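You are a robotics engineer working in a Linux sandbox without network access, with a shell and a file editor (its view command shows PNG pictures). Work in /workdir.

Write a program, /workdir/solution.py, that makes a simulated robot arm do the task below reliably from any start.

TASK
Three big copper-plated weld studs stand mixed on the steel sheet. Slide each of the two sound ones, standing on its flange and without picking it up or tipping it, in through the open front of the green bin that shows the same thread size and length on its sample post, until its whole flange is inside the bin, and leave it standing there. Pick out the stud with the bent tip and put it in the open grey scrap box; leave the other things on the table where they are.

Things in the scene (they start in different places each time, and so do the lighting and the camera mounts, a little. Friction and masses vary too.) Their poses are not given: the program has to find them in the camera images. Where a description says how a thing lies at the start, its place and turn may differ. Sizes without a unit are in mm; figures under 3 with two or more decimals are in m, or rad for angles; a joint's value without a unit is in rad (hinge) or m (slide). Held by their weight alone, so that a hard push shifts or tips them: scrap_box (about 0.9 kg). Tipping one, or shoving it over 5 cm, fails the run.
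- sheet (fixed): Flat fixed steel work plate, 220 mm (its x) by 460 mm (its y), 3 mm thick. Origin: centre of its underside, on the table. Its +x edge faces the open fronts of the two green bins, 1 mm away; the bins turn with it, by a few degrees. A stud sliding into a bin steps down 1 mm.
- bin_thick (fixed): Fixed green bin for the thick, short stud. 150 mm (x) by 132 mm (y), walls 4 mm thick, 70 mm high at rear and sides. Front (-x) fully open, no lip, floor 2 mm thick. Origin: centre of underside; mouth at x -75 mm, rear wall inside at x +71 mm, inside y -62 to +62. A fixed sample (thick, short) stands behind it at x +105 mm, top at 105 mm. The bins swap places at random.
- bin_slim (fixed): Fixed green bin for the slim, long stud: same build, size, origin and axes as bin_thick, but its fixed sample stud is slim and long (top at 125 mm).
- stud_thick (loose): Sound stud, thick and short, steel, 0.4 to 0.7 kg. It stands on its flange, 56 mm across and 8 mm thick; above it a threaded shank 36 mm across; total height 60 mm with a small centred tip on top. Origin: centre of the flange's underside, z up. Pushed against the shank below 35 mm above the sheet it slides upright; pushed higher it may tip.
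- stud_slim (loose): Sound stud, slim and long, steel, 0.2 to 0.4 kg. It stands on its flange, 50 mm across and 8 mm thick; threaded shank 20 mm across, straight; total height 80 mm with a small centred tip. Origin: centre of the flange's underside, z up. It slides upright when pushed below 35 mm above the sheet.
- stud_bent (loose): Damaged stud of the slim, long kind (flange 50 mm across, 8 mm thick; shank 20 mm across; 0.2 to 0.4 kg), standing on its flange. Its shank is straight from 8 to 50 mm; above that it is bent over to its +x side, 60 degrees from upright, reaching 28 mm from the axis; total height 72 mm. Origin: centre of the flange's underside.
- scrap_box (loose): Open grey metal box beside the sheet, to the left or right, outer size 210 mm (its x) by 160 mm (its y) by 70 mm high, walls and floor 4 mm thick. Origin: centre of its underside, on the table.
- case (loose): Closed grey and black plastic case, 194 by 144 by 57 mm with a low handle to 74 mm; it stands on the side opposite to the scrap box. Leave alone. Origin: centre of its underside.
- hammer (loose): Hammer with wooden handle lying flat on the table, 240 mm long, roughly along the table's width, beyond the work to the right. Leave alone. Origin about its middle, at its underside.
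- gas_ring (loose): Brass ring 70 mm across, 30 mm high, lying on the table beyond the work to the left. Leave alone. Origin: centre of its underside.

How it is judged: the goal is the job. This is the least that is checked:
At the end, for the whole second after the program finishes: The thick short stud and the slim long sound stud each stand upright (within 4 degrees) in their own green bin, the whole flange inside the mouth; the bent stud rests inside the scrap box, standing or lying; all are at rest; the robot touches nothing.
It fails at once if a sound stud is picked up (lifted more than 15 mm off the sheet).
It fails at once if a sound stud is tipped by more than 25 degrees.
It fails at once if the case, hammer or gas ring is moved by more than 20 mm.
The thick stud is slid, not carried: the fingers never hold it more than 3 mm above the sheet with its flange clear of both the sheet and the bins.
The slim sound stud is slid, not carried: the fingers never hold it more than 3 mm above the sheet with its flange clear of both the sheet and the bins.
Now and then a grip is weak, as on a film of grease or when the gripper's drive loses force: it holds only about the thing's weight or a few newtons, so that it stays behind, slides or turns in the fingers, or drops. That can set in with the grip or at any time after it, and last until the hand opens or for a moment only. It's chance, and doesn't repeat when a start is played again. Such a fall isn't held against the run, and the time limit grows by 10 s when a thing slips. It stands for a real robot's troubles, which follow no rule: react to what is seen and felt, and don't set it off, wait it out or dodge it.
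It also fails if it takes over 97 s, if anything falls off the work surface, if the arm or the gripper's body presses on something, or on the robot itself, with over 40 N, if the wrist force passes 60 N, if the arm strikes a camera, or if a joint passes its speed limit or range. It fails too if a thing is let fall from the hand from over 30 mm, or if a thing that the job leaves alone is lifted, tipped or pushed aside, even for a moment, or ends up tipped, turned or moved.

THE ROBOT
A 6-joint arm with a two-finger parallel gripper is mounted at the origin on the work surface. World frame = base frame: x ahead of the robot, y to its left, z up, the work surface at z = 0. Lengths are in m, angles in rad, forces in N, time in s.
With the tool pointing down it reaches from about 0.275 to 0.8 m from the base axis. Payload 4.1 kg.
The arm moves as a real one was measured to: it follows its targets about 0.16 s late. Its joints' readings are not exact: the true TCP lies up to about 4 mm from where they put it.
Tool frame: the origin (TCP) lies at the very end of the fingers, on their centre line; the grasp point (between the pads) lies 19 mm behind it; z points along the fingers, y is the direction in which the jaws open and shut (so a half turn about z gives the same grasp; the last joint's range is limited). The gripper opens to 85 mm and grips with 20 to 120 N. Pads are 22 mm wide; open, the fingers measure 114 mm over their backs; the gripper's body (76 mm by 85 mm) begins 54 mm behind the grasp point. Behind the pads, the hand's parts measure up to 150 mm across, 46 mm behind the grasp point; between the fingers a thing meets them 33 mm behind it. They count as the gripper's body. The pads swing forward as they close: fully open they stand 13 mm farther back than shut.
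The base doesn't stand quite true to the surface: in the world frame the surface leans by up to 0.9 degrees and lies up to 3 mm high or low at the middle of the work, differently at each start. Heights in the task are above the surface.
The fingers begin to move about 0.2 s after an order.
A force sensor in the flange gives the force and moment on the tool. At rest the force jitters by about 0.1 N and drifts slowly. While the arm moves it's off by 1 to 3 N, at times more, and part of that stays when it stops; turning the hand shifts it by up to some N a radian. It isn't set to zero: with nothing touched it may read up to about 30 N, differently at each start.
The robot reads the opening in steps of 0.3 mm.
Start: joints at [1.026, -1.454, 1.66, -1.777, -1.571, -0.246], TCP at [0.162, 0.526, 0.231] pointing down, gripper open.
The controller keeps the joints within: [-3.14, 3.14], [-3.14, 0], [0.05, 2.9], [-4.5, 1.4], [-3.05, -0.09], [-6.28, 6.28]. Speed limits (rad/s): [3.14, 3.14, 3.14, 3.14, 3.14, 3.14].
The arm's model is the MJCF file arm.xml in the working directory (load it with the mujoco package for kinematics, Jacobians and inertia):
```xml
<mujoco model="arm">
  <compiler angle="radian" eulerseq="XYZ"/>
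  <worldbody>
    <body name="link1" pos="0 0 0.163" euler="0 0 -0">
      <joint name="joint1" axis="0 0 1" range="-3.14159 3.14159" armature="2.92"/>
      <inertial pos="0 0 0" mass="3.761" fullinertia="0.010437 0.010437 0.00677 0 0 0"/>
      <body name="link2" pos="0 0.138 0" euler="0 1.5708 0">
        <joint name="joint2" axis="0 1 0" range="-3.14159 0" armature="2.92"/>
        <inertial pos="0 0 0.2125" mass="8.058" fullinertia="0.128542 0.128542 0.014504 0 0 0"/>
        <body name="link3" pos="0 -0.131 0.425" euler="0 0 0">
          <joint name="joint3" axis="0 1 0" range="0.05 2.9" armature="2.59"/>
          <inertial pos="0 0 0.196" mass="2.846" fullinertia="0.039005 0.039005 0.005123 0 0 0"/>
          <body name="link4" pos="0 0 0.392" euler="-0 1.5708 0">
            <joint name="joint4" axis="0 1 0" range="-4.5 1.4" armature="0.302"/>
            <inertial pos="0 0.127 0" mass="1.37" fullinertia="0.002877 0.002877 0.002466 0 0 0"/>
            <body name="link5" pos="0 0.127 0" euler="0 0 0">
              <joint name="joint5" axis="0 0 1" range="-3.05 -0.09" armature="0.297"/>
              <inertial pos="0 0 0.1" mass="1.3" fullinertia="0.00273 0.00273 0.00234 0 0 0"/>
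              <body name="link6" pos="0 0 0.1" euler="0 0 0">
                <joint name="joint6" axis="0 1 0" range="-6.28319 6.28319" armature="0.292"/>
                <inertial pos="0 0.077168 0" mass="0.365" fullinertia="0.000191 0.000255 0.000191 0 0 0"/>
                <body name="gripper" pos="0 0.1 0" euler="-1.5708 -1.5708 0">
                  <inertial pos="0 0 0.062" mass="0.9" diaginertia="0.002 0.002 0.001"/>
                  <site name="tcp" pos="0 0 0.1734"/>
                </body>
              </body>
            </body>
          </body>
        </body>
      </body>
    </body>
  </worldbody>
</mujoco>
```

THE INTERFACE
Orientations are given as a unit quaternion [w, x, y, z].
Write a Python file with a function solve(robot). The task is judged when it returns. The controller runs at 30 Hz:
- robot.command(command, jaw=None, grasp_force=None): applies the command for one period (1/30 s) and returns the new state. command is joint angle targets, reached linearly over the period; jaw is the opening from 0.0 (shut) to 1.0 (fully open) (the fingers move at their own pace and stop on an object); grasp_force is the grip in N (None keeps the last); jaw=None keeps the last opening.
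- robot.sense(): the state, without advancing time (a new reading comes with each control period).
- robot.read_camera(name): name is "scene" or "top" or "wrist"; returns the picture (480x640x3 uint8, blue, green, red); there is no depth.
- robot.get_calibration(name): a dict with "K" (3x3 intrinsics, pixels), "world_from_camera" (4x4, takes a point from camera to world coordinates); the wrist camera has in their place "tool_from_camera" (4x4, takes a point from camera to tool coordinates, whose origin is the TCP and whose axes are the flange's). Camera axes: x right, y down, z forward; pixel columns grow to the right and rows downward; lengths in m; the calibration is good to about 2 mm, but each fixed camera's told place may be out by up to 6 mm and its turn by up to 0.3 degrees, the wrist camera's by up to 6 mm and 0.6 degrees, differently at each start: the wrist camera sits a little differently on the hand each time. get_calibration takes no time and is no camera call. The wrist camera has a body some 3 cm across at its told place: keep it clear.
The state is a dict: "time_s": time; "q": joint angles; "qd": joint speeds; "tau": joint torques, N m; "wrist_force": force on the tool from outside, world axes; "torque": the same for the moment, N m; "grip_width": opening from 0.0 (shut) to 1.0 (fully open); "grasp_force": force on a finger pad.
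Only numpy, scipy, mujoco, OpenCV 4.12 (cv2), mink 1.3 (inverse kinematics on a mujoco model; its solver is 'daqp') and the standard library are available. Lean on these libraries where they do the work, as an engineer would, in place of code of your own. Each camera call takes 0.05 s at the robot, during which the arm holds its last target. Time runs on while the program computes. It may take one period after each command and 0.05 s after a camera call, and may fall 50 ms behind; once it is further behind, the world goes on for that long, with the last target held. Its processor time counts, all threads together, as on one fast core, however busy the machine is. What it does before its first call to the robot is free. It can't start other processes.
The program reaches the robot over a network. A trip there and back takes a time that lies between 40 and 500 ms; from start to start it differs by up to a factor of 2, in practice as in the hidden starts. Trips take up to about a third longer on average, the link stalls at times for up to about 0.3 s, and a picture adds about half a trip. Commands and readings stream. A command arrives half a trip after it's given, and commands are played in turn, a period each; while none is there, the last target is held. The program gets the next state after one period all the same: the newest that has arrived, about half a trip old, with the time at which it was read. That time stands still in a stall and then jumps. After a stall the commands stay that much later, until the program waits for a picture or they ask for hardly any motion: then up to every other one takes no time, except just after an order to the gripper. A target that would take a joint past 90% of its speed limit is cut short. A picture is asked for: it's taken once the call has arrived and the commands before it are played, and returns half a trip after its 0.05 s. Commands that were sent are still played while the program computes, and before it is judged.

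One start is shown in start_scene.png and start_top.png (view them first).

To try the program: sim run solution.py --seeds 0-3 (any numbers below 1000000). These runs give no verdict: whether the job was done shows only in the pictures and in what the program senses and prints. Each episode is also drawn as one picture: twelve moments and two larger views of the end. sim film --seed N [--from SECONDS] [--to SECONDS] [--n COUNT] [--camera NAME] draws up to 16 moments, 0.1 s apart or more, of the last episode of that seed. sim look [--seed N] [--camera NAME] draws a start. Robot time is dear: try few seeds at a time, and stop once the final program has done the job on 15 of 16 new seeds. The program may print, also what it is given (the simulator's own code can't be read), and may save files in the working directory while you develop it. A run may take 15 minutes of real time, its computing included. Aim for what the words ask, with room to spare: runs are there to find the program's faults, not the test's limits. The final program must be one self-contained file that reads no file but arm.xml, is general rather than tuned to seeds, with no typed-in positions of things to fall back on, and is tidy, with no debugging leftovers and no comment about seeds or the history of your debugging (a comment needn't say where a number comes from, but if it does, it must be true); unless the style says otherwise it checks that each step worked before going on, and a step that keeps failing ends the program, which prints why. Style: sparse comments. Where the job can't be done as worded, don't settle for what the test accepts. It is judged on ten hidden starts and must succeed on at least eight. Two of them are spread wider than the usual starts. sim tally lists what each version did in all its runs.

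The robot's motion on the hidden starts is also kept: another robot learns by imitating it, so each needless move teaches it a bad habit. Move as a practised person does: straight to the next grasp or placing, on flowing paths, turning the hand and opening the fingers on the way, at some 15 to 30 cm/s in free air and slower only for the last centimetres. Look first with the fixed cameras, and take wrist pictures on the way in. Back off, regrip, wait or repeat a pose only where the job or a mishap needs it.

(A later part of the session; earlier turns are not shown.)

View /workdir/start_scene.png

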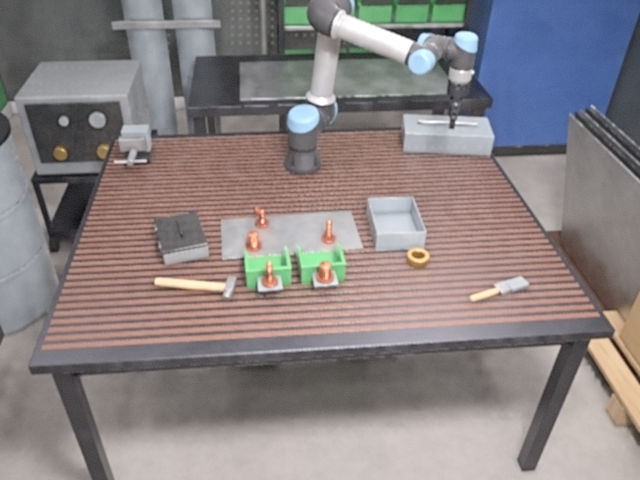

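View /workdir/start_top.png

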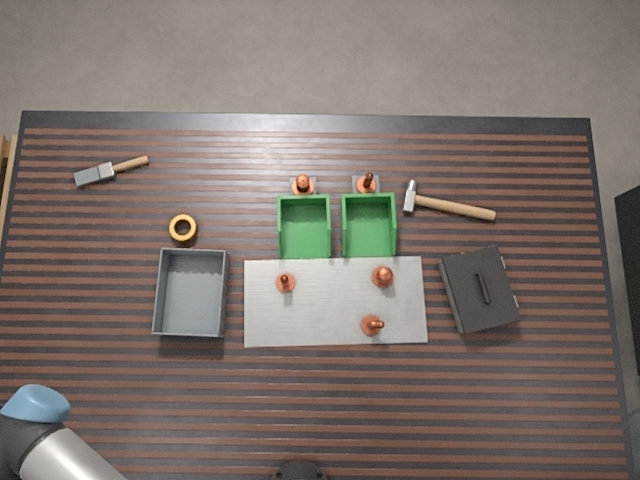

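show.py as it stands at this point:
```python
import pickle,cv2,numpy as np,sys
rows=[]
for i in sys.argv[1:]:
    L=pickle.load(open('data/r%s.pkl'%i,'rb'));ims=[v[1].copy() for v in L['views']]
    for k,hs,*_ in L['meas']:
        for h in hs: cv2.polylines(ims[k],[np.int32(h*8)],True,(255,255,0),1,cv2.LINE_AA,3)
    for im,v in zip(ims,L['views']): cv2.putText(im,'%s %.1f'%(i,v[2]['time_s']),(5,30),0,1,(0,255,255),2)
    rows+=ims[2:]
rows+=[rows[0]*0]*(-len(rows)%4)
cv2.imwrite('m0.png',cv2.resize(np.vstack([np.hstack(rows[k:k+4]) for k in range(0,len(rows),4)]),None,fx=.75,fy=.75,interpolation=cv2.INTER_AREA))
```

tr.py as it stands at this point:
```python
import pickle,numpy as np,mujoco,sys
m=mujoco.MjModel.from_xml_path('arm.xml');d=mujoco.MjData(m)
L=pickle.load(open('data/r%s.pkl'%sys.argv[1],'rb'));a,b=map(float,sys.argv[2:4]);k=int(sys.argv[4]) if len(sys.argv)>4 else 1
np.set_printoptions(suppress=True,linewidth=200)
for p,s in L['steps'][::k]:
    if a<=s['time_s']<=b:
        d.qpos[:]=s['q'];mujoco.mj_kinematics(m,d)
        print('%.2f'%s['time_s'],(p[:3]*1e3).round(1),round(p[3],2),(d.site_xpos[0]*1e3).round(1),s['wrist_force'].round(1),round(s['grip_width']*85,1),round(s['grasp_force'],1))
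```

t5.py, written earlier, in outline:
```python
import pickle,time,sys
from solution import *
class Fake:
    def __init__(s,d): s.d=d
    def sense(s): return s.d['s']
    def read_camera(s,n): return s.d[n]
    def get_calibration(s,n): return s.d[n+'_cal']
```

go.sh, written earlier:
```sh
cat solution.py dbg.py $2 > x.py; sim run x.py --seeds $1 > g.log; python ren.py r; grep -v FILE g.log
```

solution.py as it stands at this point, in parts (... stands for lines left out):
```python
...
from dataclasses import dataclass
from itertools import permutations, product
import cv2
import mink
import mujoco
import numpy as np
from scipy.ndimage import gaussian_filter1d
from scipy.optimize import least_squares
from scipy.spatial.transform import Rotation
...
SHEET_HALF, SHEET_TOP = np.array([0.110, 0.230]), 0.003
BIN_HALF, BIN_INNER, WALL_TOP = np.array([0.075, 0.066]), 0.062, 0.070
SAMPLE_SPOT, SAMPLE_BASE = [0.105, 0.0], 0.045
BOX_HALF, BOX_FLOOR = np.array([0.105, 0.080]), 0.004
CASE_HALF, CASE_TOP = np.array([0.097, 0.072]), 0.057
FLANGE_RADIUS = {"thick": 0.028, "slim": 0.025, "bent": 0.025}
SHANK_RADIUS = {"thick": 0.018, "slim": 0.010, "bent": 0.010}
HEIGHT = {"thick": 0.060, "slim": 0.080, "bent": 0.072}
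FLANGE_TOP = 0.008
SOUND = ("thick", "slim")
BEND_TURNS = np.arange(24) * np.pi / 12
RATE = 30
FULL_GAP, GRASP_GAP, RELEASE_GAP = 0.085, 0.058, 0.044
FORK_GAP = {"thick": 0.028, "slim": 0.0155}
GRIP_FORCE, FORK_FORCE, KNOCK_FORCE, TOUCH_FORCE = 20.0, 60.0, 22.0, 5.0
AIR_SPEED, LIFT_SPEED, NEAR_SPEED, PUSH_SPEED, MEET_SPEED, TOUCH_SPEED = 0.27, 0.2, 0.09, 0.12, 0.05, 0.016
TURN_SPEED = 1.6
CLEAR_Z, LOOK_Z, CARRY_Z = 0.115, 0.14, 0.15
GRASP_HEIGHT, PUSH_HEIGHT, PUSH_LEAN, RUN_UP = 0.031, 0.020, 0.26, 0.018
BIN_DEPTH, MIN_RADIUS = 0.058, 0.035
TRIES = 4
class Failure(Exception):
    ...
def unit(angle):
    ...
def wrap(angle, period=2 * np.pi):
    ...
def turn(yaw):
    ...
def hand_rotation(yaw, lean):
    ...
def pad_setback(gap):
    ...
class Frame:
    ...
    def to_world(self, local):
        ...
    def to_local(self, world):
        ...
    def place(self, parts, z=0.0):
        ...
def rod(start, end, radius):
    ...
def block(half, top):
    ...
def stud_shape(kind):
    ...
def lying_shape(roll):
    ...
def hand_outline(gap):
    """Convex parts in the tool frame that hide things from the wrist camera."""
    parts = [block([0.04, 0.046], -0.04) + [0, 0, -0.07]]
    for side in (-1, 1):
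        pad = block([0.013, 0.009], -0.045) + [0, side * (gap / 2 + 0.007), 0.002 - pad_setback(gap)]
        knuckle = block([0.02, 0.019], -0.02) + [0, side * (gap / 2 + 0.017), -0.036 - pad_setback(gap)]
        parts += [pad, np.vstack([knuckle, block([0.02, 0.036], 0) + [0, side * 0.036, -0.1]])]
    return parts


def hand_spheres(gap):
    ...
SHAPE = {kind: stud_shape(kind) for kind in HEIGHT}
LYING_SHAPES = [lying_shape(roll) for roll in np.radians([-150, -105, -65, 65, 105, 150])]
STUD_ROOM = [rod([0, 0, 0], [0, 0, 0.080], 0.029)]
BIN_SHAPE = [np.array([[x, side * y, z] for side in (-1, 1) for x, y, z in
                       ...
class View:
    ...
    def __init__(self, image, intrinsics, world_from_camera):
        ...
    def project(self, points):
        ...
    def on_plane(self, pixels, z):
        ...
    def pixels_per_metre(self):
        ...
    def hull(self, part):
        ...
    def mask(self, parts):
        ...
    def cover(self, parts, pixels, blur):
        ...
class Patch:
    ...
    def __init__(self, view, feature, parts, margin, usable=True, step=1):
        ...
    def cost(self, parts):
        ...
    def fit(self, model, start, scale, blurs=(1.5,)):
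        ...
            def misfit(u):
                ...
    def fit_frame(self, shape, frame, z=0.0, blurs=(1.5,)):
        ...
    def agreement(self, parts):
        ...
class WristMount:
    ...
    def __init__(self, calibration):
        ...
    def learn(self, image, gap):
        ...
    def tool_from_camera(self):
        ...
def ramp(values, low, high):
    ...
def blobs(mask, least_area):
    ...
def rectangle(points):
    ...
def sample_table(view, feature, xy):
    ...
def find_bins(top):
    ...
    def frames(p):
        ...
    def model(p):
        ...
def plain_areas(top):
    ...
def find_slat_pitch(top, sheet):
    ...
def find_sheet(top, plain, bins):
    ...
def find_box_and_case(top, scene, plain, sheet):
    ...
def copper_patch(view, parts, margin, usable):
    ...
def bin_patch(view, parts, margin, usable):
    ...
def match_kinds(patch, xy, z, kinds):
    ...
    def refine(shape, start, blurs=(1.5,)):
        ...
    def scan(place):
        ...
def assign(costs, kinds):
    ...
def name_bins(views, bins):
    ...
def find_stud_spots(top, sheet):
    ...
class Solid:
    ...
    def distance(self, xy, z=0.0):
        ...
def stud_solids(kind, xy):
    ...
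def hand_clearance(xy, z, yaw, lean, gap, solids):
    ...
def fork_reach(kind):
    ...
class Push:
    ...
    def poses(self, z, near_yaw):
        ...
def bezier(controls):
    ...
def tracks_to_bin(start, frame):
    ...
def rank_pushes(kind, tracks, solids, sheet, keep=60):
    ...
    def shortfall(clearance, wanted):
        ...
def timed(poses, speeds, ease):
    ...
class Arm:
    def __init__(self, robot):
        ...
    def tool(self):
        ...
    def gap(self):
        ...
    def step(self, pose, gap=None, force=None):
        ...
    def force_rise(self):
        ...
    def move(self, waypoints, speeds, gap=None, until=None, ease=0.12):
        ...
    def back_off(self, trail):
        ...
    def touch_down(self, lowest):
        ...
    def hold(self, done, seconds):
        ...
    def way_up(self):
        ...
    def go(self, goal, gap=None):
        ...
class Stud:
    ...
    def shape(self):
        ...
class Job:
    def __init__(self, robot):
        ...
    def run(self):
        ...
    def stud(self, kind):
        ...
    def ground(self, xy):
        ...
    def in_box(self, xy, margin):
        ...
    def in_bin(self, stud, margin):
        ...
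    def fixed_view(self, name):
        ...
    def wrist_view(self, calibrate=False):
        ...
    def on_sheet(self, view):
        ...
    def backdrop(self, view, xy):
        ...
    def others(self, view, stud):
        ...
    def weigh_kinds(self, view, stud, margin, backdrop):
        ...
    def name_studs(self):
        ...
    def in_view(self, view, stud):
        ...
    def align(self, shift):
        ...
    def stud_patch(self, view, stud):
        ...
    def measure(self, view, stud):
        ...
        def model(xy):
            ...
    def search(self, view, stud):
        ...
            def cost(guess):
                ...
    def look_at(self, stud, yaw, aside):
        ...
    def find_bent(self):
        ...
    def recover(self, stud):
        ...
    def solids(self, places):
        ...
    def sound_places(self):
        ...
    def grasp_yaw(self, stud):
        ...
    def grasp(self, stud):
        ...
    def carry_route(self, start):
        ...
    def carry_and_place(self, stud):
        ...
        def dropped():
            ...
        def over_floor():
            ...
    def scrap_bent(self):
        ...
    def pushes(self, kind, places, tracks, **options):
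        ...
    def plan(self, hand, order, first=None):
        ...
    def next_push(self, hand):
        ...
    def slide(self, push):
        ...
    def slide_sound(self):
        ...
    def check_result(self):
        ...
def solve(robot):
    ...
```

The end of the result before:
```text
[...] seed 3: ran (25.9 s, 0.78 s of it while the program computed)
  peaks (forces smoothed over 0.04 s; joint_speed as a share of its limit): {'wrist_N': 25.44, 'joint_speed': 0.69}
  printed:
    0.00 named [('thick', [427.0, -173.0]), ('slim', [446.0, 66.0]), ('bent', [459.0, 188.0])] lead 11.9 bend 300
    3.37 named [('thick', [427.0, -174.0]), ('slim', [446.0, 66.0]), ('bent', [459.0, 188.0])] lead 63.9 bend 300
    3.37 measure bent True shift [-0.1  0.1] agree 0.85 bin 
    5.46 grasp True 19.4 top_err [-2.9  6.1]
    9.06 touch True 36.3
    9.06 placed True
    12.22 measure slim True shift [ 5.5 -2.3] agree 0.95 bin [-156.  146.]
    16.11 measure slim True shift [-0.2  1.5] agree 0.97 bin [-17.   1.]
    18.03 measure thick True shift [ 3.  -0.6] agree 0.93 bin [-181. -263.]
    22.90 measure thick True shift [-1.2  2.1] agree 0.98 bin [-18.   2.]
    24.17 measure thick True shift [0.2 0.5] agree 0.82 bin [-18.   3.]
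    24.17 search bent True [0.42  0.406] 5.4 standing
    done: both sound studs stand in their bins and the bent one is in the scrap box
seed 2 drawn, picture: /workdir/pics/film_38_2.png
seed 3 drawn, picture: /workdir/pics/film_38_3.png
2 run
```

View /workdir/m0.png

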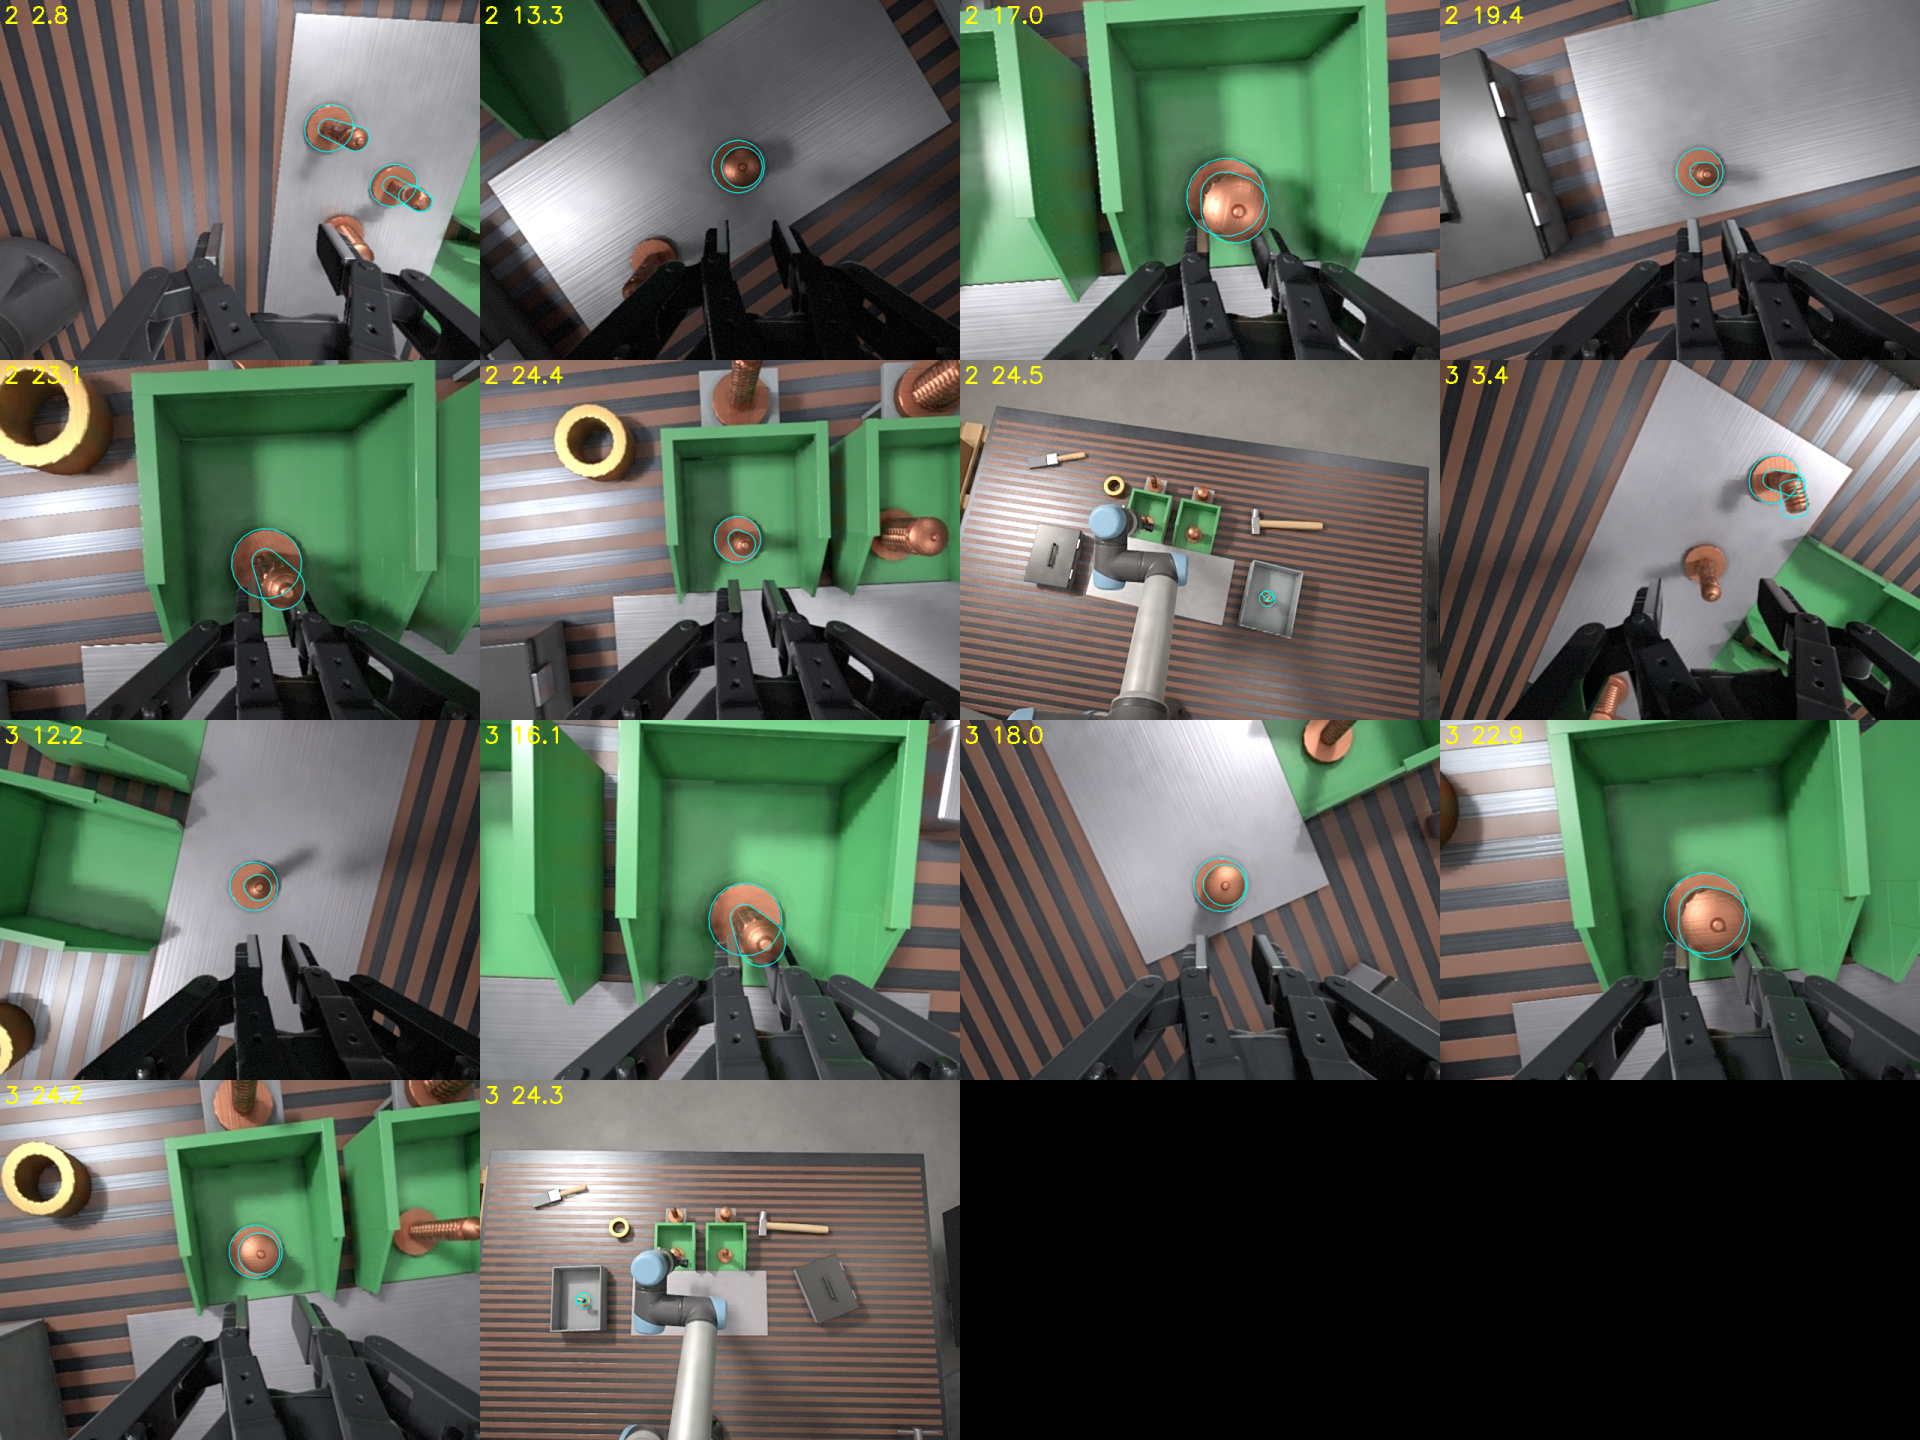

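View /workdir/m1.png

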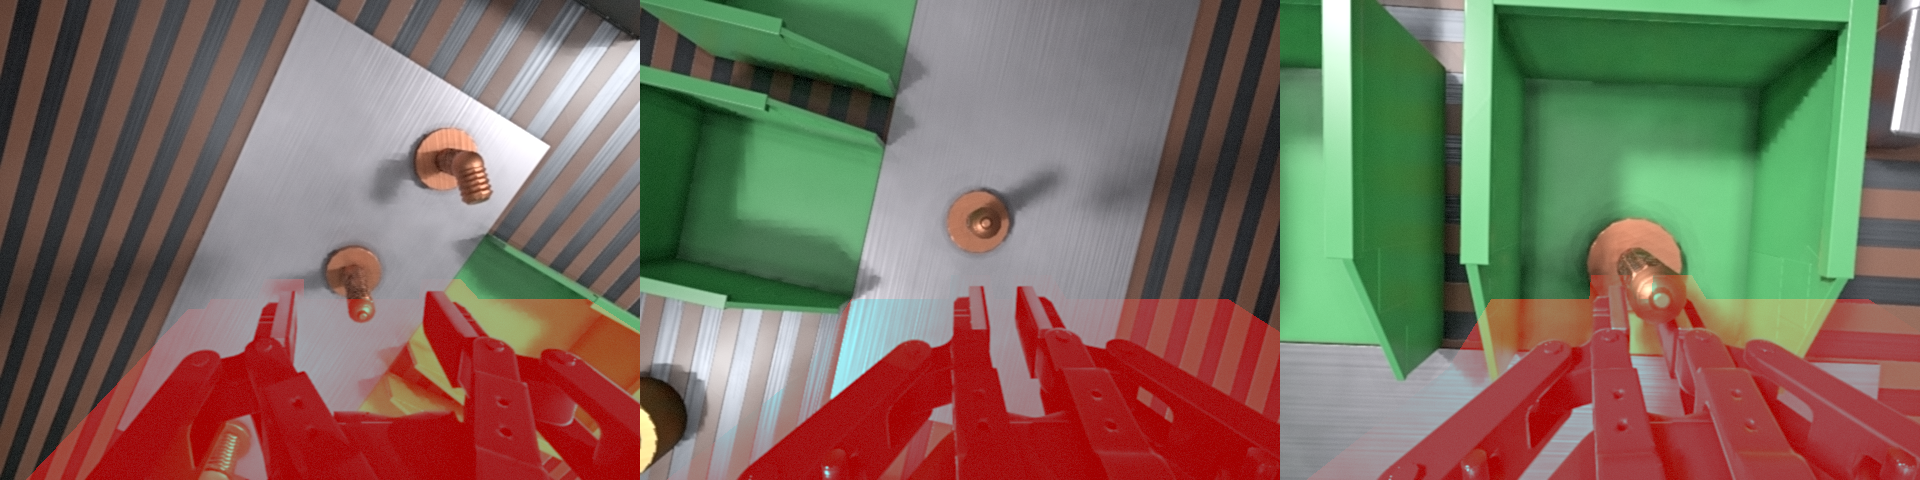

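```bash
cd /workdir; sed -i 's/parts = \[block(\[0.04, 0.046\], -0.04) + \[0, 0, -0.07\]\]/parts = [block([0.022, 0.046], -0.04) + [0, 0, -0.07]]/' solution.py; grep -c "^def \|^class " solution.py; grep "^def \|^class \|    def " solution.py | sort | uniq -d; cat > inj.py <<'E'

_cp=Job.carry_and_place;INJ={'n':0}
def cp(self,stud):
    if INJ['n']: return _cp(self,stud)
    INJ['n']=1;arm=self.arm;start=arm.pose[:2].copy();total=np.linalg.norm(self.box.xy-start)
    frac=0.05+0.6*((abs(self.mount.told[0,3])*1e7+self.sheet.yaw*1e3)%1);st={'k':0}
    step=arm.step
    def s2(pose,gap=None,force=None):
        if st['k']==0 and np.linalg.norm(np.array(pose[:2])-start)>frac*total-0.05 and pose[2]>.12: st['k']=1;gap=0.035;print('DROP at',frac,pose)
        elif st['k']>0:
            st['k']+=1
            if st['k']==7: gap=0.0
        step(pose,gap,force)
    arm.step=s2
    try: return _cp(self,stud)
    finally: del arm.step
Job.carry_and_place=cp
E
bash go.sh 4-7 inj.py; python show.py 4 5 6 7
```

View /workdir/m0.png

```text
44
    def __init__(self, robot):
seed 4: stopped at 17.75 s: the force at the wrist passed 60 N (17.75 s, 1.34 s of it while the program computed)
  peaks (forces smoothed over 0.04 s; joint_speed as a share of its limit): {'wrist_N': 65.08, 'joint_speed': 0.25}
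  printed:
    0.00 named [('thick', [468.0, 252.0]), ('slim', [452.0, 4.0]), ('bent', [467.0, 146.0])] lead 7.6 bend 210
    3.05 named [('thick', [468.0, 252.0]), ('slim', [452.0, 4.0]), ('bent', [468.0, 147.0])] lead 167.5 bend 210
    3.05 measure thick True shift [-4.8  1.8] agree 0.95 bin [-166.  220.]
    3.05 measure slim True shift [ 1.5 -0.4] agree 0.85 bin [-157. -192.]
    3.05 measure bent True shift [-1.4  0.5] agree 0.89 bin 
    5.38 grasp True 19.2 top_err [6.5 3. ]
    DROP at 0.5268217207165435 [0.39168017 0.26372244 0.15       0.67590245 0.        ]
    7.52 placed False
    the bent stud is not where it should be; looking for it
    8.83 search bent False [0.473 0.15 ] 3.67 standing
    11.43 search bent True [0.265 0.315] 4.9 lying
    13.83 search bent True [0.255 0.316] 4.97 lying
    14.87 search bent True [0.254 0.316] 4.98 lying
    17.69 touch True 0.0
seed 5: stopped at 13.30 s: the force at the wrist passed 60 N (13.3 s, 0.98 s of it while the program computed)
  peaks (forces smoothed over 0.04 s; joint_speed as a share of its limit): {'wrist_N': 60.15, 'joint_speed': 0.65}
  printed:
    0.00 named [('thick', [455.0, 146.0]), ('slim', [432.0, 25.0]), ('bent', [437.0, 284.0])] lead 6.8 bend 240
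    2.77 named [('thick', [456.0, 146.0]), ('slim', [432.0, 25.0]), ('bent', [439.0, 283.0])] lead 61.5 bend 255
    2.77 measure bent True shift [0. 0.] agree 0.90 bin 
    4.94 grasp True 19.7 top_err [-1.4  5.6]
    DROP at 0.4024557161843404 [0.37652813 0.11376895 0.15       1.1472029  0.        ]
    7.17 placed False
    the bent stud is not where it should be; looking for it
    8.41 search bent True [0.295 0.063] 2.6 lying
    10.28 search bent True [0.297 0.064] 2.57 lying
seed 6: ran (22.85 s, 1.87 s of it while the program computed)
  peaks (forces smoothed over 0.04 s; joint_speed as a share of its limit): {'wrist_N': 4.31, 'joint_speed': 0.58}
  printed:
    0.00 named [('thick', [538.0, -110.0]), ('bent', [504.0, 7.0]), ('slim', [536.0, 215.0])] lead 13.2 bend 135
    3.96 named [('thick', [539.0, -110.0]), ('bent', [504.0, 7.0]), ('slim', [536.0, 216.0])] lead 56.0 bend 105
    3.96 measure bent True shift [ 0. -0.] agree 0.91 bin 
    6.08 grasp True 19.2 top_err [4.9 0.9]
    DROP at 0.30063171943183986 [ 0.49427945  0.0939648   0.15       -1.32655777  0.        ]
    7.97 placed False
    the bent stud is not where it should be; looking for it
    9.22 search bent True [0.37 0.16] 1.76 lying
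    10.76 search bent True [0.368 0.133] 0.04 lying
    12.69 search bent True [0.368 0.162] 5.06 lying
    14.57 search bent True [0.371 0.136] 3.22 lying
    16.35 search bent False [0.371 0.136] 3.22 lying
    18.45 search bent True [0.366 0.159] 1.84 lying
    stopped: the bent stud cannot be found
seed 7: stopped at 15.67 s: the force at the wrist passed 60 N (15.67 s, 1.22 s of it while the program computed)
  peaks (forces smoothed over 0.04 s; joint_speed as a share of its limit): {'wrist_N': 63.71, 'joint_speed': 0.57}
  printed:
    0.00 named [('thick', [498.0, 7.0]), ('bent', [455.0, 258.0]), ('slim', [504.0, 99.0])] lead 3.9 bend 210
    2.65 named [('thick', [498.0, 6.0]), ('slim', [456.0, 259.0]), ('bent', [504.0, 99.0])] lead 61.5 bend 240
    2.65 measure slim True shift [-0.  0.] agree 0.95 bin [-200.   55.]
    4.31 named [('thick', [502.0, 10.0]), ('slim', [460.0, 263.0]), ('bent', [508.0, 102.0])] lead 161.7 bend 330
    4.31 measure thick True shift [1.  2.6] agree 0.89 bin [-145.  -18.]
    4.31 measure bent True shift [-1.8  1.5] agree 0.91 bin 
    7.06 grasp True 19.2 top_err [3.9 3.3]
    DROP at 0.4590609000297263 [ 0.41033814  0.00139288  0.15       -0.41690424  0.        ]
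    9.12 placed False
    the bent stud is not where it should be; looking for it
    10.29 search bent True [ 0.332 -0.131] 3.99 lying
    12.38 search bent True [ 0.327 -0.13 ] 3.98 lying
    15.62 touch True -6.3
seed 4 drawn, picture: /workdir/pics/film_42_4.png
seed 5 drawn, picture: /workdir/pics/film_42_5.png
seed 6 drawn, picture: /workdir/pics/film_42_6.png
seed 7 drawn, picture: /workdir/pics/film_42_7.png
4 run
```

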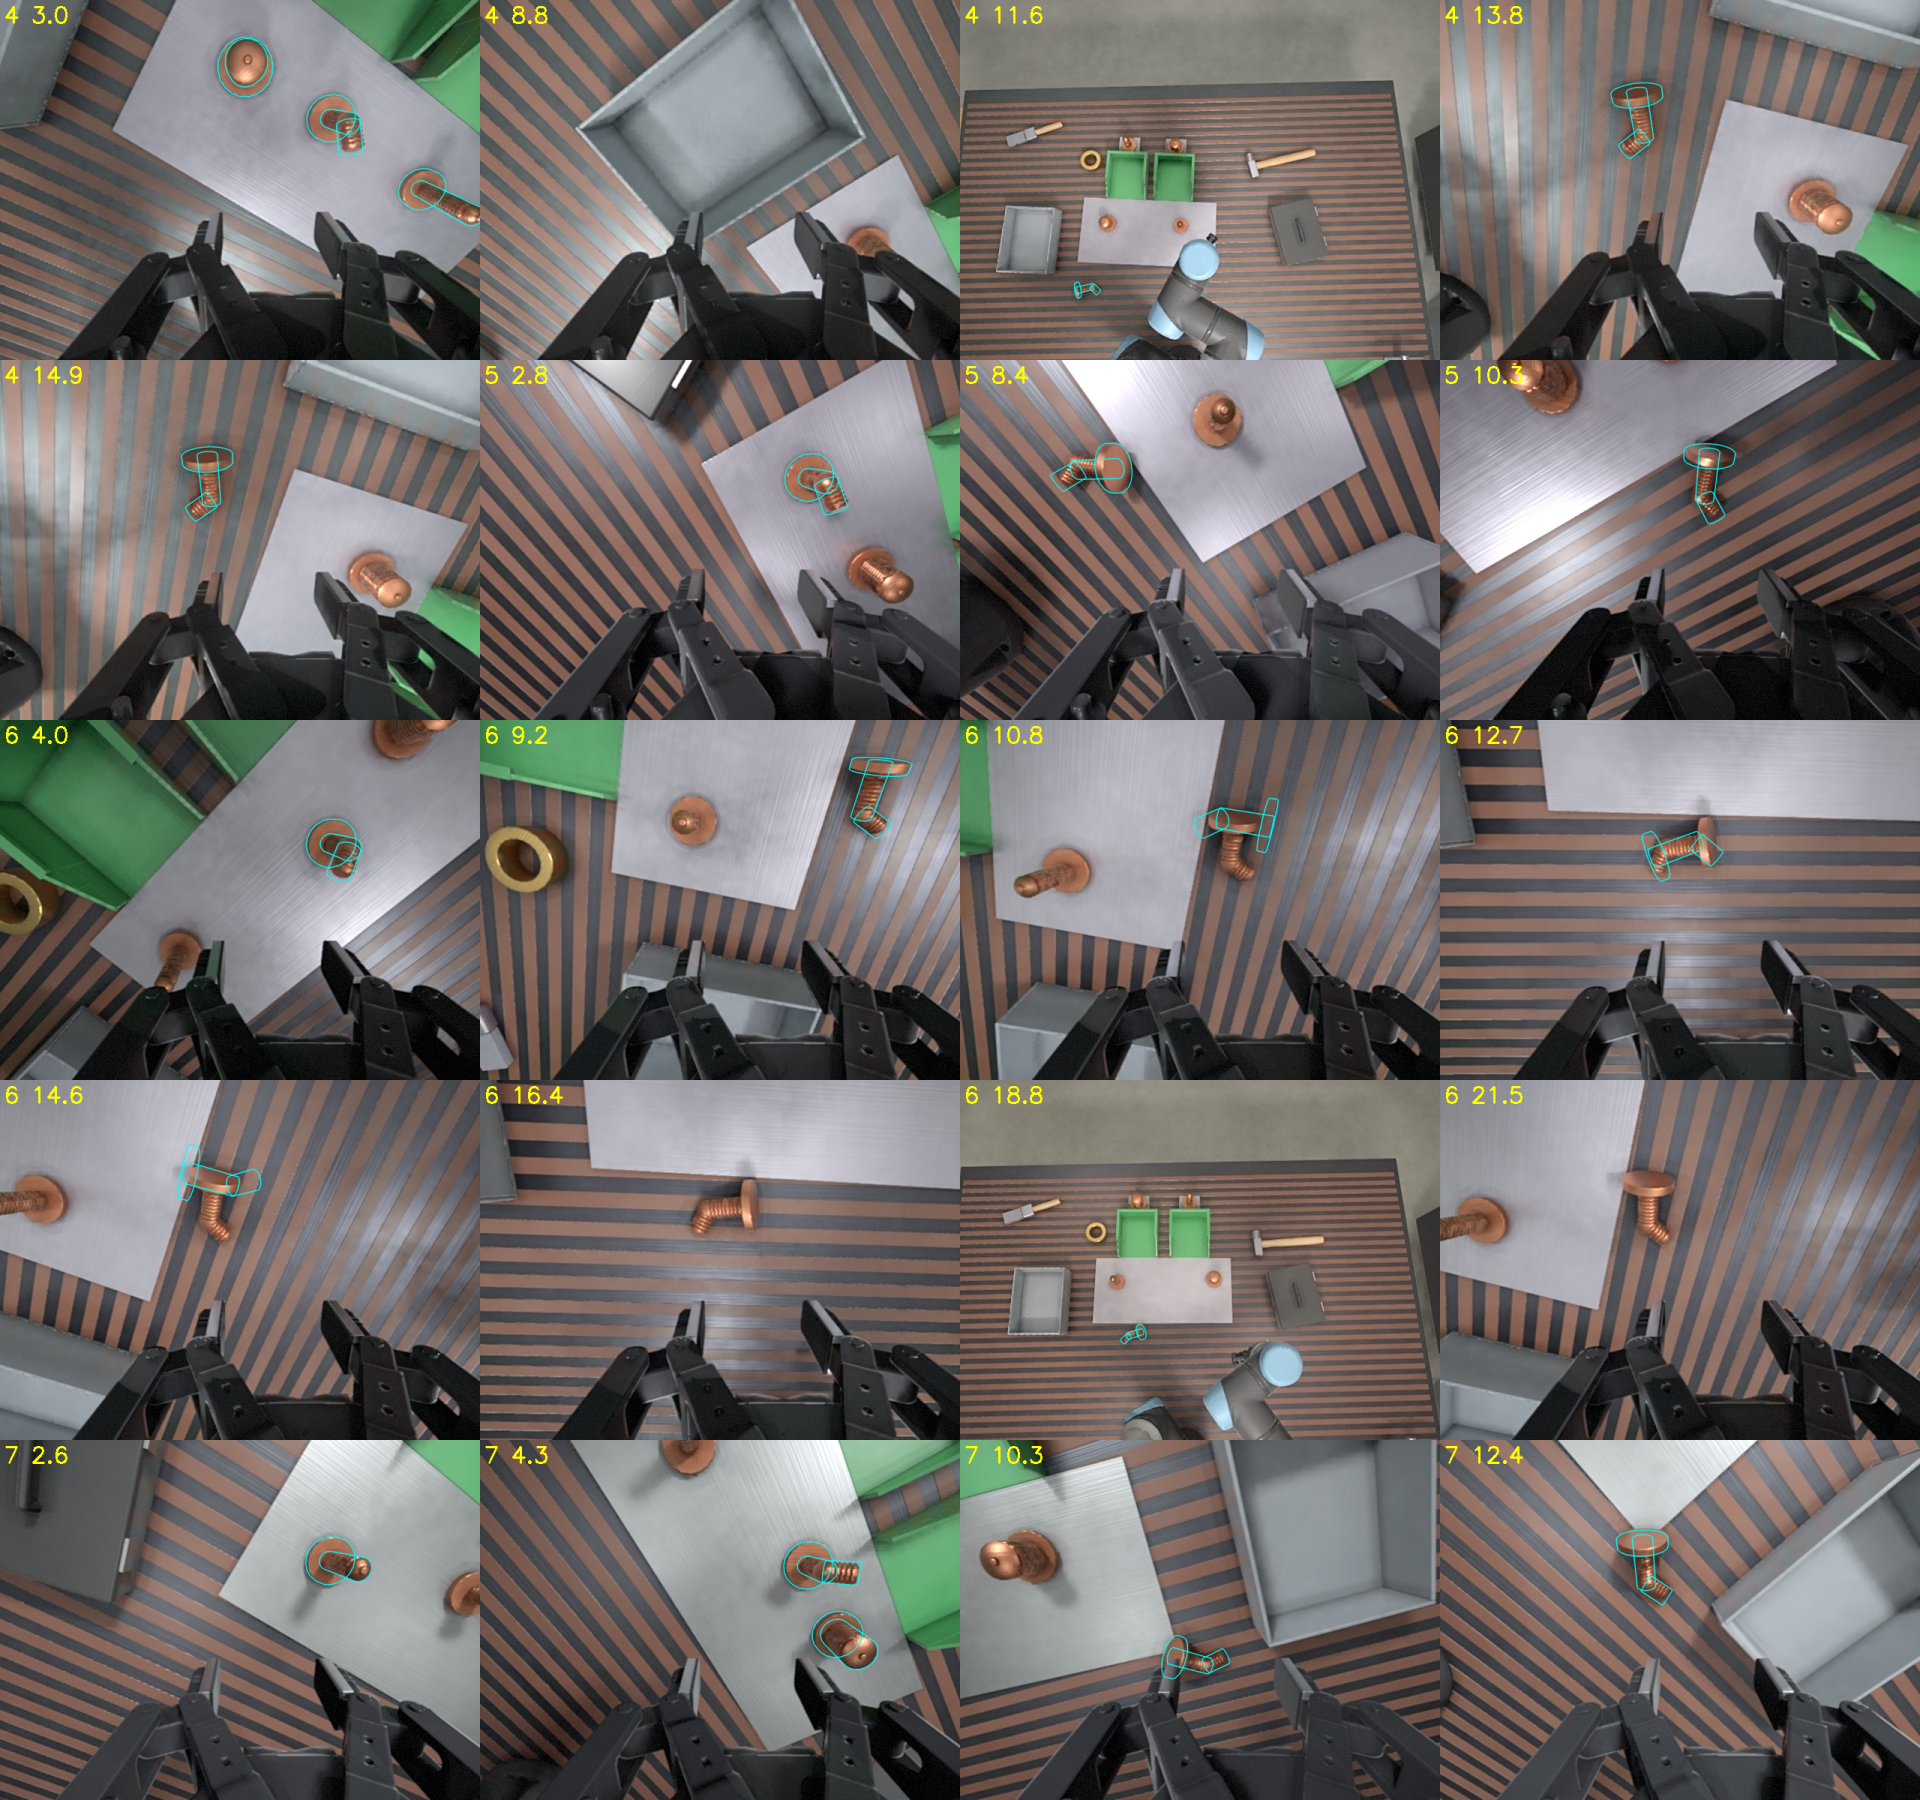

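```bash
cd /workdir; python tr.py 4 17.4 18; echo; python tr.py 5 12.6 14; echo; python tr.py 7 15.3 16; for i in 4 5 6 7; do cp data/r$i.pkl data/drop$i.pkl; done
cat > t7.py <<'E'
import pickle
from t5 import *
def replay(f):
    L=pickle.load(open(f,'rb'));V=L['views']
    d={'s':V[0][2],'top':V[0][1],'top_cal':V[0][3],'scene':V[1][1],'scene_cal':V[1][3],'wrist_cal':V[2][3]}
    j=Job(Fake(d));out=[]
    for n,im,s,c in V[2:]:
        if n!='wrist': out.append((n,im,View(im,c['K'],c['world_from_camera'])));continue
        d['wrist']=im;d['s']=s;j.arm.hold=lambda *a:True;out.append((n,im,j.wrist_view(calibrate=True)))
    return j,out
if __name__=='__main__':
  rows=[]
  for i,k,xy in((4,3,(.254,.316)),(5,2,(.297,.064)),(6,2,(.37,.16)),(6,5,(.37,.16)),(7,3,(.327,-.13))):
    j,o=replay('data/drop%d.pkl'%i);n,im,v=o[k];c=np.int32(v.project([*xy,.01]));sl=np.s_[max(c[1]-100,0):max(c[1]-100,0)+200,c[0]-100:c[0]+100]
    G=lambda x:cv2.applyColorMap(np.clip(x,0,255).astype(np.uint8),cv2.COLORMAP_TURBO)
    Lb=cv2.GaussianBlur(v.light,(0,0),1.5)
    rows.append(np.hstack([im[sl],G(v.copper*1200+20)[sl],G(v.yellow/(Lb+40)*1000+20)[sl],G((v.red+v.yellow)*4+20)[sl],G(j.backdrop(v,np.array(xy))*200)[sl]]))
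  cv2.imwrite('m0.png',cv2.resize(np.vstack(rows),None,fx=1.5,fy=1.5))
E
python t7.py
```

View /workdir/m0.png

```text
17.43 [254.4 315.9  -0.9] 1.84 [254.4 315.9   2.6] [-4.3 -2.5 -1.8] 58.1 0.0
17.46 [254.4 315.9  -1.4] 1.84 [254.4 315.9   2.1] [-4.2 -3.1 -1.6] 58.1 0.0
17.49 [254.4 315.9  -1.9] 1.84 [254.4 315.9   1.6] [-3.6 -2.2 -1.8] 58.1 0.0
17.52 [254.4 315.9  -2.4] 1.84 [254.4 315.9   1. ] [-4.4 -1.8 -1.8] 58.1 0.0
17.56 [254.4 315.9  -3. ] 1.84 [254.4 315.9   0.5] [-4.1 -1.9 -1.2] 58.1 0.0
17.59 [254.4 315.9  -3.5] 1.84 [254.4 315.9   0. ] [-4.3 -2.1 -1.4] 58.1 0.0
17.62 [254.4 315.9  -4. ] 1.84 [254.4 315.9  -0.5] [-4.4 -2.6 -1.7] 58.1 0.0
17.66 [254.4 315.9  -4.5] 1.84 [254.4 315.9  -1. ] [-7.5 -5.4 16.9] 58.1 9.6
17.69 [254.4 315.9   0. ] 1.84 [254.6 316.   -1.2] [-16.6 -13.2  44.1] 58.1 22.8

12.60 [296.9  64.5   1.1] -0.57 [296.9  64.5   4.6] [  7.1 -10.9  -0.5] 58.1 0.0
12.63 [296.9  64.5   0.6] -0.57 [296.9  64.5   4.1] [  7.  -11.2  -0.5] 58.1 0.0
12.67 [296.9  64.5   0.1] -0.57 [296.9  64.5   3.6] [  6.9 -11.7  -0.8] 58.1 0.0
12.70 [296.9  64.5  -0.4] -0.57 [296.9  64.5   3.1] [  7.1 -10.8  -0.9] 58.1 0.0
12.73 [296.9  64.5  -0.9] -0.57 [296.9  64.5   2.6] [  6.9 -10.5  -1. ] 58.1 0.0
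12.77 [296.9  64.5  -1.4] -0.57 [296.9  64.5   2.1] [  6.8 -10.9  -0.4] 58.1 0.0
12.80 [296.9  64.5  -1.9] -0.57 [296.9  64.5   1.6] [  7.2 -10.9  -0.4] 58.1 0.0
12.83 [296.9  64.5  -2.4] -0.57 [296.9  64.5   1. ] [  7.2 -10.7  -0.7] 58.1 0.0
12.87 [296.9  64.5  -3. ] -0.57 [296.9  64.5   0.5] [  7.4 -10.5  -0.8] 58.1 0.0
12.90 [296.9  64.5  -3.5] -0.57 [296.9  64.5   0. ] [  6.9 -10.6  -1.2] 58.1 0.0
12.93 [296.9  64.5  -4. ] -0.57 [296.9  64.5  -0.5] [  7.4 -11.   -1.2] 58.1 0.0
12.97 [296.9  64.5  -4.5] -0.57 [296.9  64.5  -1. ] [  7.2 -11.   -1. ] 58.1 0.0
13.00 [296.9  64.5  -5. ] -0.57 [296.9  64.5  -1.5] [  7.  -11.   -1.2] 58.1 0.0
13.03 [296.9  64.5  -5.5] -0.57 [296.9  64.5  -2. ] [  7.  -11.2  -1.1] 58.1 0.0
13.07 [296.9  64.5  -6. ] -0.57 [296.9  64.5  -2.5] [  7.1 -11.   -0.9] 58.1 0.0
13.10 [296.9  64.5  -6.5] -0.57 [296.9  64.5  -3. ] [  6.8 -10.3  -1.4] 58.1 0.0
13.13 [296.9  64.5  -7. ] -0.57 [296.9  64.5  -3.6] [  6.8 -10.9  -1.6] 58.1 0.0
13.17 [296.9  64.5  -7.6] -0.57 [296.9  64.5  -4.1] [  6.9 -10.7  -1.3] 58.1 0.0
13.20 [296.9  64.5  -8.1] -0.57 [296.9  64.5  -4.6] [  7.4 -10.5  -1.8] 58.1 0.0
13.23 [296.9  64.5  -8.6] -0.57 [297.   64.5  -5. ] [-2.2 -9.2 22.1] 58.1 11.9

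15.32 [ 327.2 -129.9   -6.5] 0.84 [ 327.2 -129.9   -4.1] [ 2.6 -7.3  1.2] 58.1 0.0
15.35 [ 327.2 -129.9   -7. ] 0.84 [ 327.2 -129.9   -4.6] [ 1.9 -7.7  0.9] 58.1 0.0
15.38 [ 327.2 -129.9   -7.6] 0.84 [ 327.2 -129.9   -4.9] [ 1.7 -7.3  0.9] 58.1 0.0
15.42 [ 327.2 -129.9   -8.1] 0.84 [ 327.2 -129.9   -5.3] [ 1.9 -6.9  0.6] 58.1 0.0
15.44 [ 327.2 -129.9   -8.6] 0.84 [ 327.2 -129.9   -5.6] [ 2.1 -6.9  0.7] 58.1 0.0
15.47 [ 327.2 -129.9   -9.2] 0.84 [ 327.2 -129.9   -5.9] [ 2.  -6.9  0.6] 58.1 0.0
15.52 [ 327.2 -129.9   -9.7] 0.84 [ 327.2 -129.9   -6.4] [ 1.7 -6.6  1. ] 58.1 0.0
15.55 [ 327.2 -129.9  -10.2] 0.84 [ 327.2 -129.9   -6.8] [ 2.  -7.3  1.5] 58.1 0.0
15.58 [ 327.2 -129.9  -10.8] 0.84 [ 327.2 -129.9   -7.3] [-0.5 -5.4 11.3] 58.1 5.6
15.62 [ 327.2 -129.9   -6.3] 0.84 [ 327.3 -130.    -7.6] [-10.3   2.4  45.6] 58.1 22.5
```

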